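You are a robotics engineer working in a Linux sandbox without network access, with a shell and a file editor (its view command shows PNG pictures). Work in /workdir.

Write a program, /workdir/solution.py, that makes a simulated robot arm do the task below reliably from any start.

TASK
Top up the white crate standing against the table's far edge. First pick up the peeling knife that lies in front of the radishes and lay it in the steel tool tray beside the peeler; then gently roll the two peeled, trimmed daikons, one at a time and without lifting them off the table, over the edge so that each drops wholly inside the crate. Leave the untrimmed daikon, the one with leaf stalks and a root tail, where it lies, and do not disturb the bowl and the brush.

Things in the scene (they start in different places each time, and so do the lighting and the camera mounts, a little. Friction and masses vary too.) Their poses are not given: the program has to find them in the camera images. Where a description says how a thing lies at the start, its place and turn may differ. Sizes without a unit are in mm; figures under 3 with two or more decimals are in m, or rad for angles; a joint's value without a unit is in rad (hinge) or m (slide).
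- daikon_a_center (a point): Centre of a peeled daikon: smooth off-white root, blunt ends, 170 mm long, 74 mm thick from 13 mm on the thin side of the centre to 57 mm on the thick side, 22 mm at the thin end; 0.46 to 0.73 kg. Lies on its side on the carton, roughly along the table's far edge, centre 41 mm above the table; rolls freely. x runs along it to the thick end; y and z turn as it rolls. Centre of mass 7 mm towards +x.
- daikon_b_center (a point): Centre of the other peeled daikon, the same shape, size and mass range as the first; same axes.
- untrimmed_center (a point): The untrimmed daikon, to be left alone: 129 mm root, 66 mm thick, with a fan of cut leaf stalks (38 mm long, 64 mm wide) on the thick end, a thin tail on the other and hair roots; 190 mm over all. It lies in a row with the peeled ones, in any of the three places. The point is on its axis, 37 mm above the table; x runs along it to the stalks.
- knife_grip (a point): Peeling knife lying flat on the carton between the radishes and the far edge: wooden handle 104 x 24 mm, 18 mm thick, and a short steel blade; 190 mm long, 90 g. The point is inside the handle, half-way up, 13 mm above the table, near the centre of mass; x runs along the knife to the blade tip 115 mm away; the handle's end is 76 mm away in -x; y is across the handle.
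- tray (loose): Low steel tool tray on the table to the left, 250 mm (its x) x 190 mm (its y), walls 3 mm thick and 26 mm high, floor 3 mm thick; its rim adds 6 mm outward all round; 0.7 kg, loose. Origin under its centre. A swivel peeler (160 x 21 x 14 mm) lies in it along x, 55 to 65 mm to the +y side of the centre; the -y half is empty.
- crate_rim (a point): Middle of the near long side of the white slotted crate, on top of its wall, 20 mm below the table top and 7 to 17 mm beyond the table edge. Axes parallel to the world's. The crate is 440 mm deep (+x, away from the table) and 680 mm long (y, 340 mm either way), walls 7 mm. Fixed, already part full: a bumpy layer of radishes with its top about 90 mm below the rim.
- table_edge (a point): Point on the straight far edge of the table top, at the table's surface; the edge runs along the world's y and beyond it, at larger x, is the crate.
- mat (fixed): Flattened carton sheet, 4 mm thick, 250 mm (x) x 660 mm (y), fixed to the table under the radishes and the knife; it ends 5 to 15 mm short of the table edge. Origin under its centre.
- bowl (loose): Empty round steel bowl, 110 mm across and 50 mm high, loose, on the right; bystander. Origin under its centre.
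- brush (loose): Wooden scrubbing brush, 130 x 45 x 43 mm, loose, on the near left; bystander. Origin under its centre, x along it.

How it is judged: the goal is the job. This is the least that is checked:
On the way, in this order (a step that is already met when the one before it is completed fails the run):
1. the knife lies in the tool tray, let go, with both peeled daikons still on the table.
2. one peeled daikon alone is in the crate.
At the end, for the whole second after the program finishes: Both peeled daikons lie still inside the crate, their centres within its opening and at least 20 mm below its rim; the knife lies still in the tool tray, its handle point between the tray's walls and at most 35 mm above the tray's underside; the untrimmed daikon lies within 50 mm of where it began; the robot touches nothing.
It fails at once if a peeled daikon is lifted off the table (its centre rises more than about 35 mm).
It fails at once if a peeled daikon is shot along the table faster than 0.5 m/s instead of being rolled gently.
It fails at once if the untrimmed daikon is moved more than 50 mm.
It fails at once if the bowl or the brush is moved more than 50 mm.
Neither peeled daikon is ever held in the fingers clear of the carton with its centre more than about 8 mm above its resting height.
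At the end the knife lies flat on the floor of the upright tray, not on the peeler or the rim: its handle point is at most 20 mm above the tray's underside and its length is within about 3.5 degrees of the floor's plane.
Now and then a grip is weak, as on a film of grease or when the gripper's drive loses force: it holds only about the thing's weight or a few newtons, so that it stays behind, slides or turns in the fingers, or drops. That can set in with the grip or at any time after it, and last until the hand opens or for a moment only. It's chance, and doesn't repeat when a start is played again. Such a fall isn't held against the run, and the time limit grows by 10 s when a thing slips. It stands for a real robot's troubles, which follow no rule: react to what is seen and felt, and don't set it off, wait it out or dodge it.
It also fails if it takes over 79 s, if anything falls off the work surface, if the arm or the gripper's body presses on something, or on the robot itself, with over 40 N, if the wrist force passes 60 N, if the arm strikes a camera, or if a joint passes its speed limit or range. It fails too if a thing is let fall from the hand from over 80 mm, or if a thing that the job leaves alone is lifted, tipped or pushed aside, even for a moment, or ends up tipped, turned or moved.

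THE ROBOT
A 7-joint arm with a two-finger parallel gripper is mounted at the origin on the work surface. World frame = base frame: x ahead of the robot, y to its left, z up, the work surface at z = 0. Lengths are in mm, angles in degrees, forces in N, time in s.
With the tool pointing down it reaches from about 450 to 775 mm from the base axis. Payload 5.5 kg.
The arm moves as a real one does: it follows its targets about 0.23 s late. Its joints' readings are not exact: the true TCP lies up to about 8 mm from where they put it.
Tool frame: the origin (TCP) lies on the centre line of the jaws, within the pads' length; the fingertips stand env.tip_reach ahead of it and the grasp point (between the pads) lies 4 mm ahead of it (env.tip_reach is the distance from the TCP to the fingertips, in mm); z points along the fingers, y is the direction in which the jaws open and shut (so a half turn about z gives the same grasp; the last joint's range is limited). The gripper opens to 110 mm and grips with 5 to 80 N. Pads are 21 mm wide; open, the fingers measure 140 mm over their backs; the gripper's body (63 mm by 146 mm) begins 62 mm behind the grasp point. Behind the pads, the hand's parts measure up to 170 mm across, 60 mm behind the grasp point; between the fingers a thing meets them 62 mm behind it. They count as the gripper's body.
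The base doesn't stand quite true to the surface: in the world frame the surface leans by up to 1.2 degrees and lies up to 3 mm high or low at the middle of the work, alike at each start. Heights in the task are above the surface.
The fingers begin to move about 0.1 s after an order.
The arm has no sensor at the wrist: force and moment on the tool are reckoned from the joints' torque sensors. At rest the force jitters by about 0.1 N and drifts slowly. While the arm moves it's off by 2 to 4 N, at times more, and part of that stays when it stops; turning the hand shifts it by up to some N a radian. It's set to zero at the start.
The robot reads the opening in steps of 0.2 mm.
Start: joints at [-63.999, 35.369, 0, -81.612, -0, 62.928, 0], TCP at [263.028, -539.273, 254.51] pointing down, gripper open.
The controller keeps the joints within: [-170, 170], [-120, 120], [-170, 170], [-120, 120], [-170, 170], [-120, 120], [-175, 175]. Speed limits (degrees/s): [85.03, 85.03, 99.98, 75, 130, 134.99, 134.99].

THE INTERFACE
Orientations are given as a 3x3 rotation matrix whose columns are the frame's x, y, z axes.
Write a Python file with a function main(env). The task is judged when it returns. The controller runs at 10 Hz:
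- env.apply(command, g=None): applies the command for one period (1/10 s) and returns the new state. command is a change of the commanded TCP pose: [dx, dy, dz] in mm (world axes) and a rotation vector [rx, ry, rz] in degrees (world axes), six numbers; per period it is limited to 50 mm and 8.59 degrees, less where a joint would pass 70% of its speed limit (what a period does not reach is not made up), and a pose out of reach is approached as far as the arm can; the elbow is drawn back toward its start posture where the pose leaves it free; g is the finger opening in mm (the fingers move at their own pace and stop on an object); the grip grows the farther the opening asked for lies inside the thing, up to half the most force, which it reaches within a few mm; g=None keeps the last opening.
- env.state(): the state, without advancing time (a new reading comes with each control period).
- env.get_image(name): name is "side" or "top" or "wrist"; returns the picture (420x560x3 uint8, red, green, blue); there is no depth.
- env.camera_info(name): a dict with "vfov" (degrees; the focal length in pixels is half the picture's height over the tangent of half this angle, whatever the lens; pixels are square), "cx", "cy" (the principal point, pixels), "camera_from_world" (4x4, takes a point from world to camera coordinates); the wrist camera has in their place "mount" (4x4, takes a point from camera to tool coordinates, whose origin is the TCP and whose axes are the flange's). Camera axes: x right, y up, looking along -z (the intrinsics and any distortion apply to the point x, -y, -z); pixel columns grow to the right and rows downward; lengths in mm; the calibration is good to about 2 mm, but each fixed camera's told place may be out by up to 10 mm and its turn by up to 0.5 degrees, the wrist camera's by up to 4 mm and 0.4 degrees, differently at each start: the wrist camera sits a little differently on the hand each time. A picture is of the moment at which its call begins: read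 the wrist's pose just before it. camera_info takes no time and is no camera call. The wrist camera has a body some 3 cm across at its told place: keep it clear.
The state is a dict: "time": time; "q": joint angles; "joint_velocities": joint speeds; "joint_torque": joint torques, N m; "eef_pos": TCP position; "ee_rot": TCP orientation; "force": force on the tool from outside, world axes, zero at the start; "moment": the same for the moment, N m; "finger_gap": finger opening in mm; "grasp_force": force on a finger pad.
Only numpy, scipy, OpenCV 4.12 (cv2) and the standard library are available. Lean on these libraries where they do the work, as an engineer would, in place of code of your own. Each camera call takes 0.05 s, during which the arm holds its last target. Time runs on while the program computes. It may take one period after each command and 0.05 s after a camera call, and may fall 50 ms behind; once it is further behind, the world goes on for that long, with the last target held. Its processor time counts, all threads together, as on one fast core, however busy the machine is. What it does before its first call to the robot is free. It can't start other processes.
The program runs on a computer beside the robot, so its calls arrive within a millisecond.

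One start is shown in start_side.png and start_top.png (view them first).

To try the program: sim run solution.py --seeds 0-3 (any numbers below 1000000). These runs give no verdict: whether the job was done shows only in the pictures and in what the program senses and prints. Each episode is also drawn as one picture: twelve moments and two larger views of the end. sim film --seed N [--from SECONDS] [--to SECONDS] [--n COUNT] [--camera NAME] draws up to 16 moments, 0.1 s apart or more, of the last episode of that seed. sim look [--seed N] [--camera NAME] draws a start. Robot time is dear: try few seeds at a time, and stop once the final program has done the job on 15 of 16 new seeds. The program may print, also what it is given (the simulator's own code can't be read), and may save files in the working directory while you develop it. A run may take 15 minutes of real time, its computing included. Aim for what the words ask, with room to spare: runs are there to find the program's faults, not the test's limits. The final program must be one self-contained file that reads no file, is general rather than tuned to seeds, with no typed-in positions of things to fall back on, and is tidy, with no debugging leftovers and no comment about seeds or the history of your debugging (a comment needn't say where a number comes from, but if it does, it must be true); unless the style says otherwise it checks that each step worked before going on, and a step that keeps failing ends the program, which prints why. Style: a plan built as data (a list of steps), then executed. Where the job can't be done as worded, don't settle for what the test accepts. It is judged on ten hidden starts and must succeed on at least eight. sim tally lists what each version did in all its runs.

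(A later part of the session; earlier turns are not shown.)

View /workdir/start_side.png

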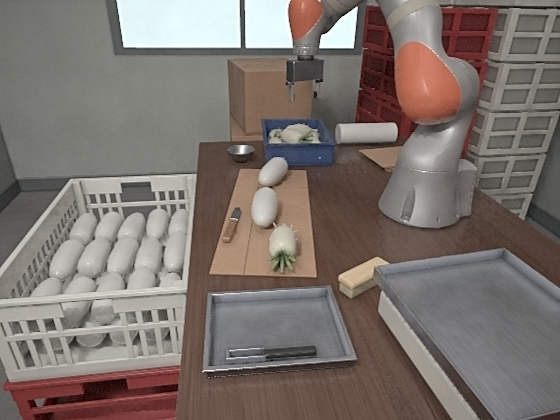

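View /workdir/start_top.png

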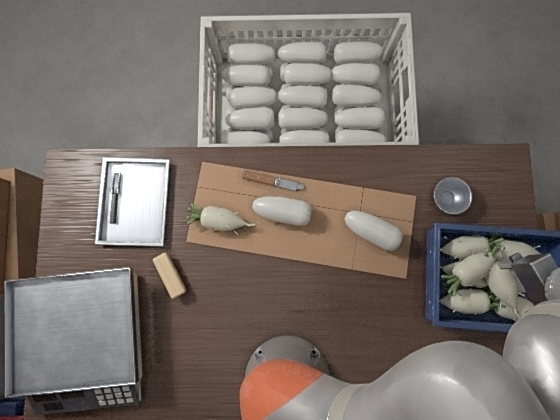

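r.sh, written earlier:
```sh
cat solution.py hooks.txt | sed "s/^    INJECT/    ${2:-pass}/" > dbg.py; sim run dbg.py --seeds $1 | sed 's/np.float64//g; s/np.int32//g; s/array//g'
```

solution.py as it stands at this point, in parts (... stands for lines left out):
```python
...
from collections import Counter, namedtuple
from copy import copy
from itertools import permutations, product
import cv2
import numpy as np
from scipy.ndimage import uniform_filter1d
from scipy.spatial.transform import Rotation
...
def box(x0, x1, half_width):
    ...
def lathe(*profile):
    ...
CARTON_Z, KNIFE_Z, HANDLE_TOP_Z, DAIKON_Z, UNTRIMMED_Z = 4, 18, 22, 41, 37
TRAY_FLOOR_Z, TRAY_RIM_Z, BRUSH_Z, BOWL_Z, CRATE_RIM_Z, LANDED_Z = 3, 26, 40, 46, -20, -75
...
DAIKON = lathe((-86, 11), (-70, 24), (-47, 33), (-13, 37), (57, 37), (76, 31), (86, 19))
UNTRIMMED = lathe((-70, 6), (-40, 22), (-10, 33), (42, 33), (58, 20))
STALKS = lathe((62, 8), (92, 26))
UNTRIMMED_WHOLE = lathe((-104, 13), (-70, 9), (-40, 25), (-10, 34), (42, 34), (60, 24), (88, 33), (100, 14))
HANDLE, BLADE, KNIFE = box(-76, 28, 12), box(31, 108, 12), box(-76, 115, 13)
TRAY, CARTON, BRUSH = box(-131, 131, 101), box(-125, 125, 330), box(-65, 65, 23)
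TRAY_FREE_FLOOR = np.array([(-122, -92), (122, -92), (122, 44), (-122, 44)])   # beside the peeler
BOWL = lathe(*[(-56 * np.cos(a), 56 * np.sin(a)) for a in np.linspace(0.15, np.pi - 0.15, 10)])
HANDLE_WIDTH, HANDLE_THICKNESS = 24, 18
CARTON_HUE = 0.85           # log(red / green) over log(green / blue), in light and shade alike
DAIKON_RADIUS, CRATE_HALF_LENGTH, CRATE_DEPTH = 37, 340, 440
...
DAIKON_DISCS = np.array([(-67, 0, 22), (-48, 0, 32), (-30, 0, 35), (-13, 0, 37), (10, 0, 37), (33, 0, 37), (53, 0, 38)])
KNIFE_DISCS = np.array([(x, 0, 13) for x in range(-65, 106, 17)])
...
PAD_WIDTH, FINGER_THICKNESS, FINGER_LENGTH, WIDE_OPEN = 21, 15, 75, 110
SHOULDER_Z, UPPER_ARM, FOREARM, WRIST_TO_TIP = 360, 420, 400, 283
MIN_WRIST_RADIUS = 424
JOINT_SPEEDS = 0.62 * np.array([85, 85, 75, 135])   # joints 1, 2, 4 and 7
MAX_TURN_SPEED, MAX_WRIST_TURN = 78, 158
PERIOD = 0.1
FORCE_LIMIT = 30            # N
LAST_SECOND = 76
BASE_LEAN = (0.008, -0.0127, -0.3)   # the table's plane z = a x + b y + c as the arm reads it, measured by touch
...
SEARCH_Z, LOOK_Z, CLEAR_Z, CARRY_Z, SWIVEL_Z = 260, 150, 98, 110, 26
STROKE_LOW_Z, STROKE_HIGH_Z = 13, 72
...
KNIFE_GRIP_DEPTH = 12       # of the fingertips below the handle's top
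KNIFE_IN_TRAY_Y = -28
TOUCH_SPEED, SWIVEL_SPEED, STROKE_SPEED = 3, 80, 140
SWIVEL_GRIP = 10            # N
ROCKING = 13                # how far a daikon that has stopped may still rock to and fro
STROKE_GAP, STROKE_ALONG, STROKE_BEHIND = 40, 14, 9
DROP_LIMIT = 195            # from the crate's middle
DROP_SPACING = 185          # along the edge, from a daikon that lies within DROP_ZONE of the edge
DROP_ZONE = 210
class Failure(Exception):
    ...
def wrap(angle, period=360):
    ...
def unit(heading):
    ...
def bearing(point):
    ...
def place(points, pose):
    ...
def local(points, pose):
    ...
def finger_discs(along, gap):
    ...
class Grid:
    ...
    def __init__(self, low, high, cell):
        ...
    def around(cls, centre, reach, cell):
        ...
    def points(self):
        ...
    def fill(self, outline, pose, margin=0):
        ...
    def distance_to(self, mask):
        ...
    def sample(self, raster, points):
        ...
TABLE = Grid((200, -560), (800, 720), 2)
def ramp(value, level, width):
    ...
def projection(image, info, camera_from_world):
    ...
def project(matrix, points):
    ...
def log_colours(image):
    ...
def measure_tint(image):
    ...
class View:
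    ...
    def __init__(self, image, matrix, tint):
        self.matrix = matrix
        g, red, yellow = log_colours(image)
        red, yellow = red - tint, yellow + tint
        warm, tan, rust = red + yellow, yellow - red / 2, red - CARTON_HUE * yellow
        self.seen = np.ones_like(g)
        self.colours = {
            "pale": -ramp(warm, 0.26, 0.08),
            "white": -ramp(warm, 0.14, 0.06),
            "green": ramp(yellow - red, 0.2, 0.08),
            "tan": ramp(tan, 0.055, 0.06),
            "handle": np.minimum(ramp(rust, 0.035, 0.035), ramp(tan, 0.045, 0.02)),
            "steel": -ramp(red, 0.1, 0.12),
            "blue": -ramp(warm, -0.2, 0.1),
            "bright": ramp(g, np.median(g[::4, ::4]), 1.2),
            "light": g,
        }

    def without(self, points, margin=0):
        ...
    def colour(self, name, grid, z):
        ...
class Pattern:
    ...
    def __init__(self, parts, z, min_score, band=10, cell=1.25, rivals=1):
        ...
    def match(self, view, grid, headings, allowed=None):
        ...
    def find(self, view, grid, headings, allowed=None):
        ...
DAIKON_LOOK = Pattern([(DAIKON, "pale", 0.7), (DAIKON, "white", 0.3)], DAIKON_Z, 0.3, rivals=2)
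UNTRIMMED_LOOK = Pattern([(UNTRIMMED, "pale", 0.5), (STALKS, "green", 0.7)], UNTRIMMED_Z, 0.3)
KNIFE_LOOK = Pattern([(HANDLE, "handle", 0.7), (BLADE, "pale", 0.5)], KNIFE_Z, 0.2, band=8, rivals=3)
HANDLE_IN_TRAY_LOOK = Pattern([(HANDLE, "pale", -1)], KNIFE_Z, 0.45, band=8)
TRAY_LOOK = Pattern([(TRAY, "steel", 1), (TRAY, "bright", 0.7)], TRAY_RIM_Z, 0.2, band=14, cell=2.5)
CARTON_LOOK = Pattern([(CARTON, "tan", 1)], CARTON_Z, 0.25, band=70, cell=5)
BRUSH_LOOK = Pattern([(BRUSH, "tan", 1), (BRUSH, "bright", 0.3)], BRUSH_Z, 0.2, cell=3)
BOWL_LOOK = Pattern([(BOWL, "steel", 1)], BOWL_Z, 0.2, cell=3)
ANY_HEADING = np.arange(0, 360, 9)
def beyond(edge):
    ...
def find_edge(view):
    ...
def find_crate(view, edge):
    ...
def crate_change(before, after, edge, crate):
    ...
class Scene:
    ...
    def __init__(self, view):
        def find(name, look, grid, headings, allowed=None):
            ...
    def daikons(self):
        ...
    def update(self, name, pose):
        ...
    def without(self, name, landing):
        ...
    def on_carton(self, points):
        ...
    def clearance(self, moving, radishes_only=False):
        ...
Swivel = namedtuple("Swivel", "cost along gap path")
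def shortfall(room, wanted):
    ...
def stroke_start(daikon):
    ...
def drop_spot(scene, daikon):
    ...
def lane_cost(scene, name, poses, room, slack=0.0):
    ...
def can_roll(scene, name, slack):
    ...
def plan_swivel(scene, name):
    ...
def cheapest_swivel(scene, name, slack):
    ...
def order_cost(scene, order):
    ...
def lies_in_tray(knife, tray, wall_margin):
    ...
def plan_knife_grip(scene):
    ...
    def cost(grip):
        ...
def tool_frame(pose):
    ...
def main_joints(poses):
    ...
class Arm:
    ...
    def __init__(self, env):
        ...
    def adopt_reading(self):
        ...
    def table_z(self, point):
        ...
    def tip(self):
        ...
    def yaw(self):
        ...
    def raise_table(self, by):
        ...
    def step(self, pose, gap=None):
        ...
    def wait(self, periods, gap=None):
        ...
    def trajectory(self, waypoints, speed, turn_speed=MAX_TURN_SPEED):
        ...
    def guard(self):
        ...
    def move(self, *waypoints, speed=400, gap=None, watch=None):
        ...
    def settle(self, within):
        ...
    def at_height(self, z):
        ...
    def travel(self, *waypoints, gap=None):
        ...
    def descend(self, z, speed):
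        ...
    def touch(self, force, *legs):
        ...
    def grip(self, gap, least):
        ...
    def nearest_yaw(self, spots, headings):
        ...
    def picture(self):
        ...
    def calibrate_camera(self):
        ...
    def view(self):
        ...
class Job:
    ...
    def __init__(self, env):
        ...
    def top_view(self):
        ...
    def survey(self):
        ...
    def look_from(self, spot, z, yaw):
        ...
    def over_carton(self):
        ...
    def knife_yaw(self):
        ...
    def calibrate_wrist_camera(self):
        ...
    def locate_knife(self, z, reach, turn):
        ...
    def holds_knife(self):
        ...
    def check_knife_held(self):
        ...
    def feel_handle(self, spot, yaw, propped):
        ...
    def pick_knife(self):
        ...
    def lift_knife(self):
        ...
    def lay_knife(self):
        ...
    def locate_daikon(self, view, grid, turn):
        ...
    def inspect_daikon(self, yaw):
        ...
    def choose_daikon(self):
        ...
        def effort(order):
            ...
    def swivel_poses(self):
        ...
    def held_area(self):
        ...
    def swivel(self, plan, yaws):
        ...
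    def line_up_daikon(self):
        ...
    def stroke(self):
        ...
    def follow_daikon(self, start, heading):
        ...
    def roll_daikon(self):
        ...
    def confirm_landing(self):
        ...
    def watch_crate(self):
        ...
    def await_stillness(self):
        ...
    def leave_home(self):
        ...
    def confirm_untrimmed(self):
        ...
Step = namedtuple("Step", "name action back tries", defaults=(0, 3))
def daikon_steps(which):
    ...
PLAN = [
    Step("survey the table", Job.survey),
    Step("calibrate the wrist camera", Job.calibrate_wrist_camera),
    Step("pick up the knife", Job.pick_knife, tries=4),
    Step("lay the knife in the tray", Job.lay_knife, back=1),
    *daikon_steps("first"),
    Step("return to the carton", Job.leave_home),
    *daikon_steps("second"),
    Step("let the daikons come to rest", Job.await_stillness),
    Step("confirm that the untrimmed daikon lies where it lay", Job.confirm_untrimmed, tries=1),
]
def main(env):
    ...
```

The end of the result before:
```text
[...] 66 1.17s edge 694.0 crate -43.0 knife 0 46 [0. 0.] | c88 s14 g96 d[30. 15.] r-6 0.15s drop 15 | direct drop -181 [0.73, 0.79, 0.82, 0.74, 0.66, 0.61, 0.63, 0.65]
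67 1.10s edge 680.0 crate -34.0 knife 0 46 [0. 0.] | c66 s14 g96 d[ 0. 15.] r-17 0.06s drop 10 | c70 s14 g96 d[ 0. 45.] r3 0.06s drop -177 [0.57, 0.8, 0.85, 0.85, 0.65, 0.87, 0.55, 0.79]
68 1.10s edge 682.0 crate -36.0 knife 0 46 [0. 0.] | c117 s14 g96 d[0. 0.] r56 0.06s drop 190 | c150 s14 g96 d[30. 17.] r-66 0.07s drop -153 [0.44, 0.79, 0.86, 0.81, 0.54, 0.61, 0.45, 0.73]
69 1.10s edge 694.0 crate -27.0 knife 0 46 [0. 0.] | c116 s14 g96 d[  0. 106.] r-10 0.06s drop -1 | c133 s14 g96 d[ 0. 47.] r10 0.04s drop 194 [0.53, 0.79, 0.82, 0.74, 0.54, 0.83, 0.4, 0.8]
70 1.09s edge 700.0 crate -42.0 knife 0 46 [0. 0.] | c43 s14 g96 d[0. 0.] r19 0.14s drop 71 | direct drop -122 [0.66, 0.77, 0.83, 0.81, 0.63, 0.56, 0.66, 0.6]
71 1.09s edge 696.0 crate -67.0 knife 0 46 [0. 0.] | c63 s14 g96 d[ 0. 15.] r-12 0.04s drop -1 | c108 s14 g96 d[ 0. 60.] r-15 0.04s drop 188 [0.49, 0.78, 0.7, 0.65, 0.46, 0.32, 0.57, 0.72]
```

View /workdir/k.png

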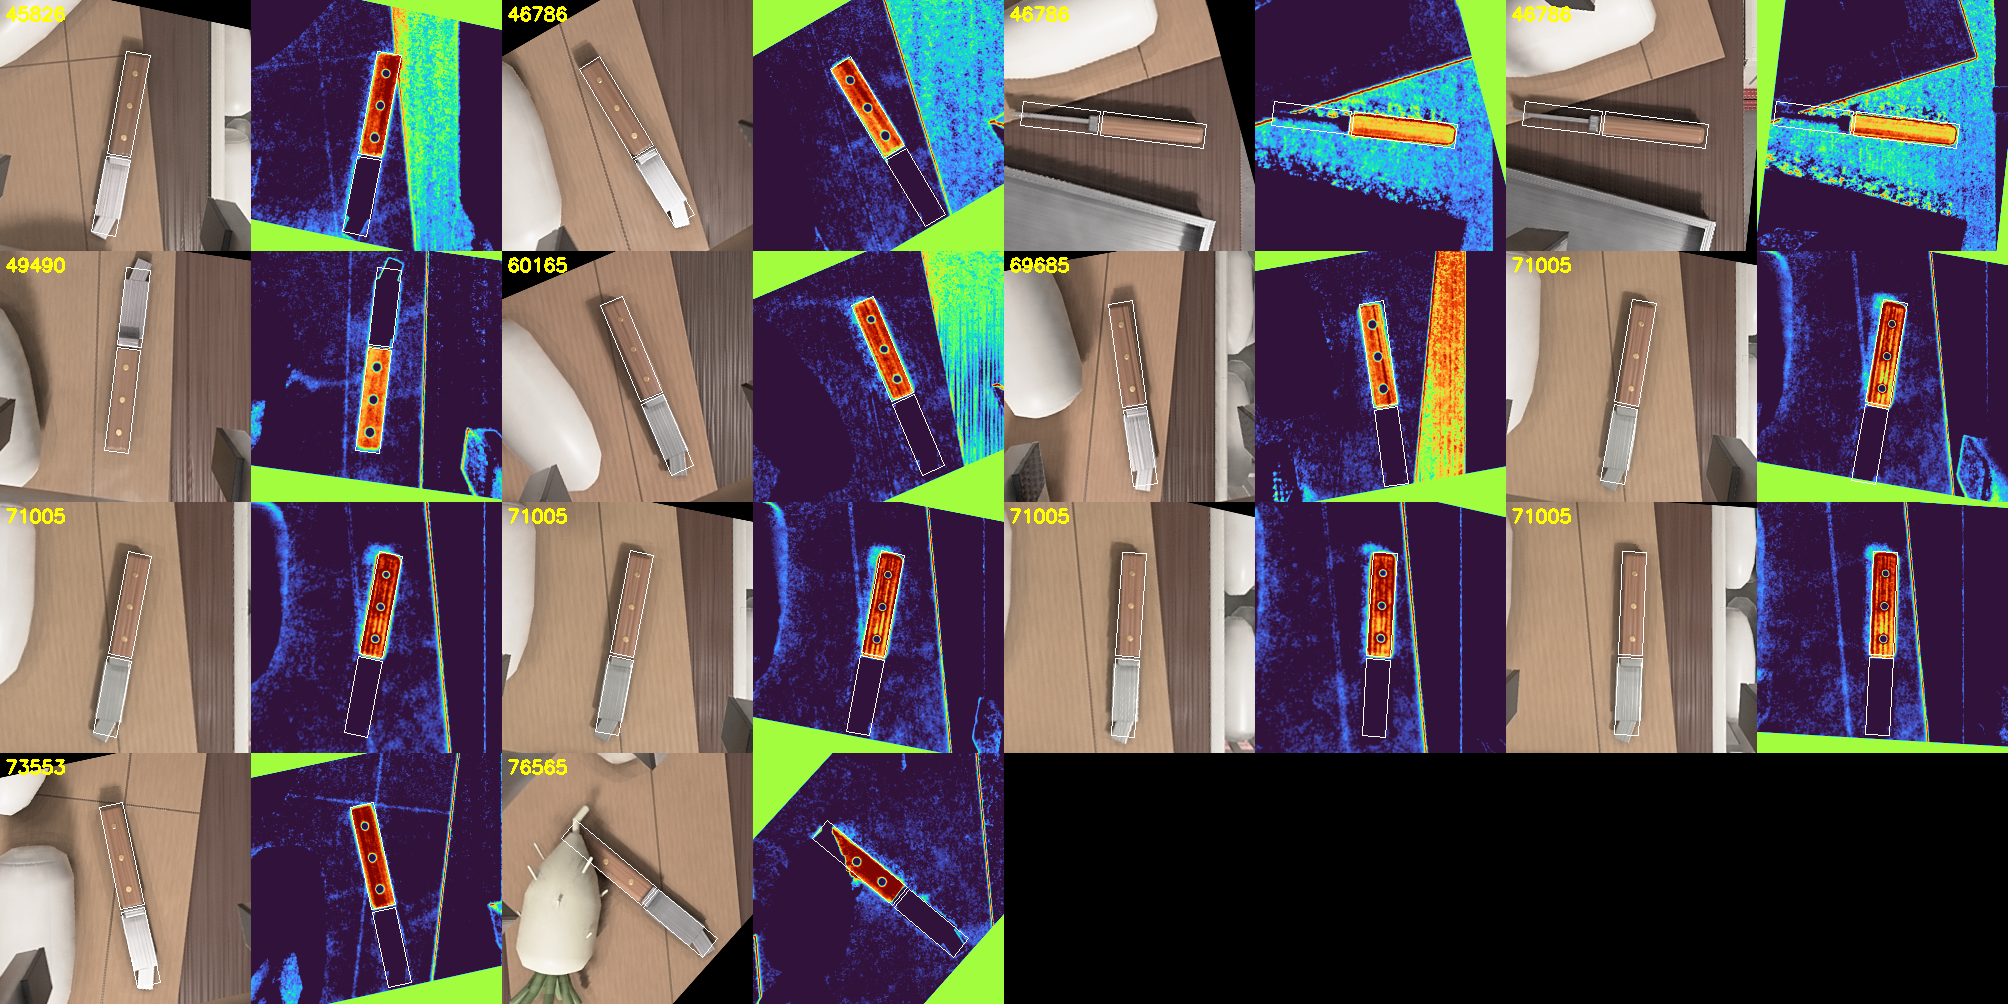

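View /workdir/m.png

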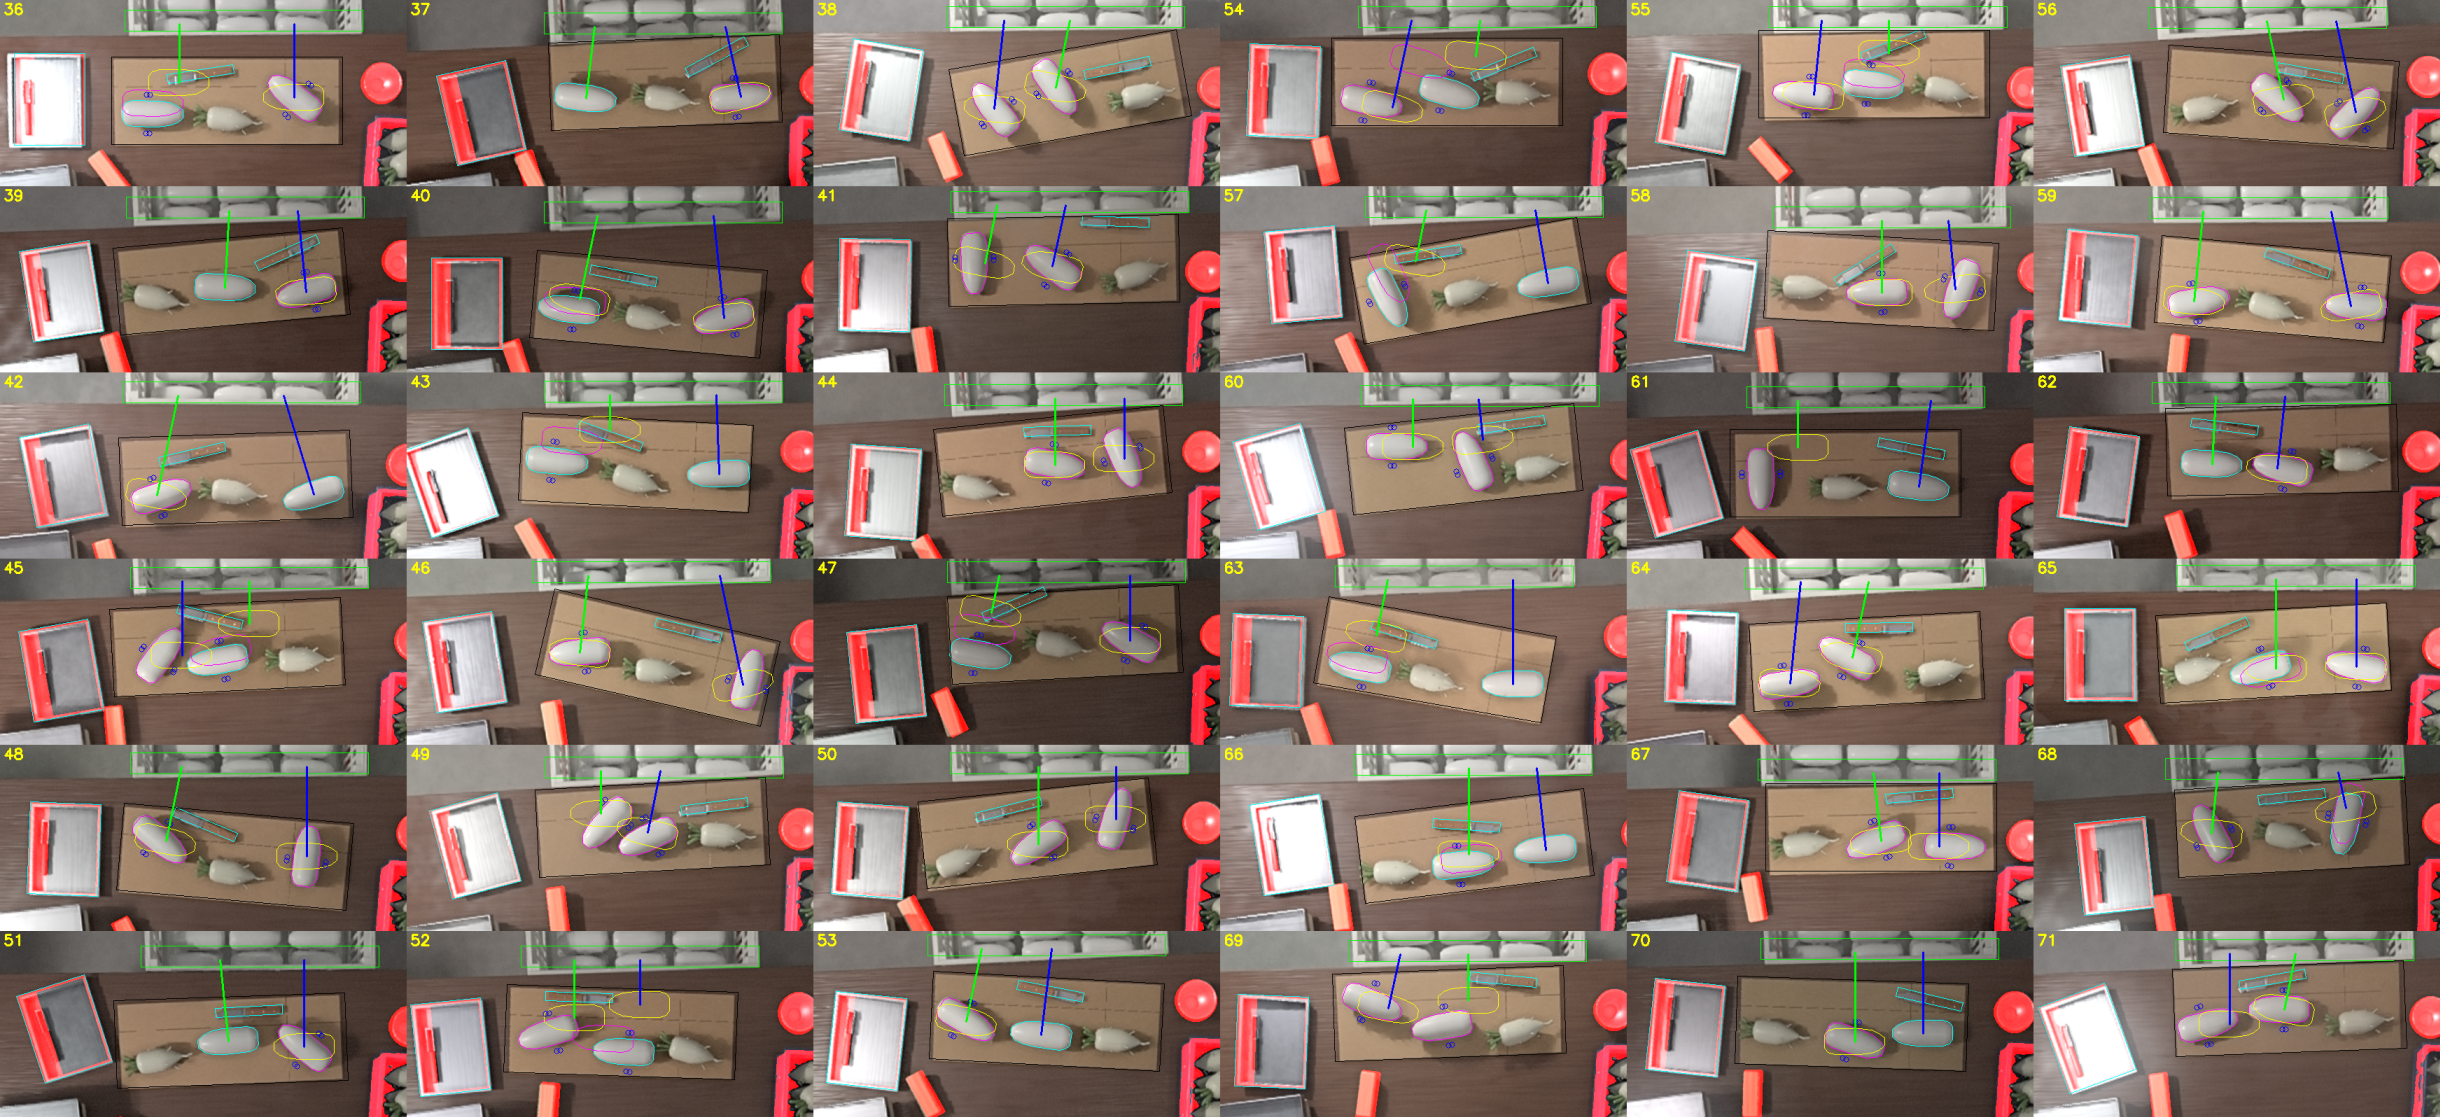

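```bash
cd /workdir; sed -i 's/ramp(tan, 0.045, 0.02)/ramp(tan, 0.062, 0.02)/' solution.py; cat > f.sh <<'E'
grep -v -e 'locate_' -e 'stroke' -e survey -e calib -e return -e choose -e ' see the' -e 'let the' -e printed -e '[0-9] confirm' -e '[0-9] line up' -e '[0-9] lay'
E
bash r.sh 0,1,49,54 | tee last.txt | bash f.sh
cat > ends.py <<'E'
import cv2,numpy as np,re,sys
fs=re.findall(r'picture: (\S+)',open('last.txt').read()); out=[]
for f in fs:
    im=cv2.imread(f); a=im[675:1125,600:1200].copy(); b=cv2.resize(im[450:675,900:1200],(600,450))
    cv2.putText(a,f.split('_')[-1][:-4],(5,30),0,1,(0,255,255),2); out.append(np.hstack([a[:330],b[120:]]))
while len(out)%2: out.append(out[0]*0)
cv2.imwrite('m.png',np.vstack([np.hstack(out[k:k+2]) for k in range(0,len(out),2)]))
E
python3 ends.py
```

View /workdir/m.png

```text
seed 0: ran (58.58 s, 2.13 s of it while the program computed)
  peaks (forces smoothed over 0.04 s; joint_speed as a share of its limit): {'wrist_N': 14.73, 'joint_speed': 0.56}
    tag 69685
      untrimmed [ 520.  -252.4   75. ]
      5.2-7.5 touch 21.4
      8.0-9.3 touch None
    3.6-11.4 pick up the knife edge 692 crate -72 shift [ 0.  -1.2]
      13.7-18.1 touch 10.5
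      21.3-25.0 swivel (14, 96, [[486.0, 198.0, -85.0], [486.0, 198.0, -85.0], [501.0, 168.0, -102.0]], 'Fz', (-2.0), (3.0), 'area', (3989), (3996))
    27.0-34.3 roll the first daikon over the edge 
      landing 11160 [264.4  72.1]
      39.8-43.5 swivel (14, 96, [[508.0, -38.0, 74.0], [508.0, -38.0, 74.0], [508.0, -23.0, 90.0]], 'Fz', (-2.0), (3.0), 'area', (5231), (5251))
    45.5-52.9 roll the second daikon over the edge 
      landing 11376 [127.3  73.4]
      untrimmed [ 520.  -253.6   76. ]
    Done: the knife is in the tray and both peeled daikons went into the crate.
seed 1: ran (68.69 s, 2.34 s of it while the program computed)
  peaks (forces smoothed over 0.04 s; joint_speed as a share of its limit): {'wrist_N': 15.24, 'joint_speed': 0.61}
    tag 60165
      untrimmed [ 396.1 -156.3   74. ]
      5.2-7.5 touch 21.4
      8.0-9.4 touch None
    3.6-10.8 pick up the knife edge 669 crate -85 shift [ 13.2 -12.2]
    Could not pick up the knife: the knife is not in the fingers.
      14.5-16.6 touch 22.0
      17.1-18.5 touch None
    10.8-20.7 pick up the knife edge 669 crate -85 shift [ 13.2 -12.2]
      23.2-27.6 touch 10.9
      31.6-37.2 swivel (14, 96, [[455.0, 50.0, -128.0], [549.0, -24.0, -128.0], [545.0, -55.0, -102.0]], 'Fz', (-1.0), (7.0), 'area', (5172), (5246))
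    39.2-42.7 roll the first daikon over the edge 
      landing 7812 [ 251.9 -100.2]
      48.1-53.1 swivel (14, 96, [[482.0, 259.0, 75.0], [482.0, 259.0, 75.0], [452.0, 139.0, 78.0]], 'Fz', (-2.0), (4.0), 'area', (5231), (5272))
    55.1-62.8 roll the second daikon over the edge 
      landing 10737 [113.6 -58.1]
      untrimmed [ 396.1 -156.3   74. ]
    Done: the knife is in the tray and both peeled daikons went into the crate.
seed 49: ran (55.65 s, 1.45 s of it while the program computed)
  peaks (forces smoothed over 0.04 s; joint_speed as a share of its limit): {'wrist_N': 9.51, 'joint_speed': 0.59}
    tag 65449
      untrimmed [ 513.5 -227.    80. ]
      4.7-6.9 touch 21.7
      7.4-8.8 touch None
    3.1-10.9 pick up the knife edge 690 crate -81 shift [8. 4.]
      14.2-18.7 touch 10.4
      21.9-26.1 swivel (42, 88, [[566.0, 107.0, -47.0], [566.0, 107.0, -47.0], [611.0, 107.0, -90.0]], 'Fz', (-2.0), (4.0), 'area', (1951), (1987))
    28.2-31.5 roll the first daikon over the edge 
      landing 9639 [192.3  88.6]
      36.4-40.8 swivel (14, 96, [[520.0, -12.0, -69.0], [520.0, -12.0, -69.0], [505.0, 63.0, -78.0]], 'Fz', (-2.0), (5.0), 'area', (4075), (4098))
    42.7-49.7 roll the second daikon over the edge 
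      landing 11907 [ 95.2 122.7]
      landing 36 [ 277.5 -269.5]
      untrimmed [ 512.2 -230.8   84. ]
    Done: the knife is in the tray and both peeled daikons went into the crate.
seed 54: ran (59.28 s, 2.18 s of it while the program computed)
  peaks (forces smoothed over 0.04 s; joint_speed as a share of its limit): {'wrist_N': 16.25, 'joint_speed': 0.58}
    tag 60058
      untrimmed [ 508.1 -189.4   79. ]
      4.7-7.0 touch 21.5
      7.5-8.9 touch None
    3.1-11.6 pick up the knife edge 688 crate -92 shift [-4.   6.8]
      14.7-19.3 touch 10.2
      22.9-29.2 swivel (14, 96, [[491.0, 231.0, 75.0], [607.0, 200.0, 75.0], [611.0, 111.0, 84.0]], 'Fz', (-1.0), (5.0), 'area', (3917), (3956))
    31.1-34.5 roll the first daikon over the edge 
      landing 11349 [259.9  95. ]
      39.9-44.0 swivel (14, 96, [[509.0, 11.0, 71.0], [503.0, 40.0, 71.0], [509.0, 41.0, 90.0]], 'Fz', (-3.0), (5.0), 'area', (4931), (4974))
    46.0-53.5 roll the second daikon over the edge 
      landing 12699 [196.5  80. ]
      untrimmed [ 508.1 -190.7   80. ]
    Done: the knife is in the tray and both peeled daikons went into the crate.
seed 0 drawn, picture: /workdir/pics/film_25_0.png
seed 1 drawn, picture: /workdir/pics/film_25_1.png
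seed 49 drawn, picture: /workdir/pics/film_25_49.png
seed 54 drawn, picture: /workdir/pics/film_25_54.png
4 run
```

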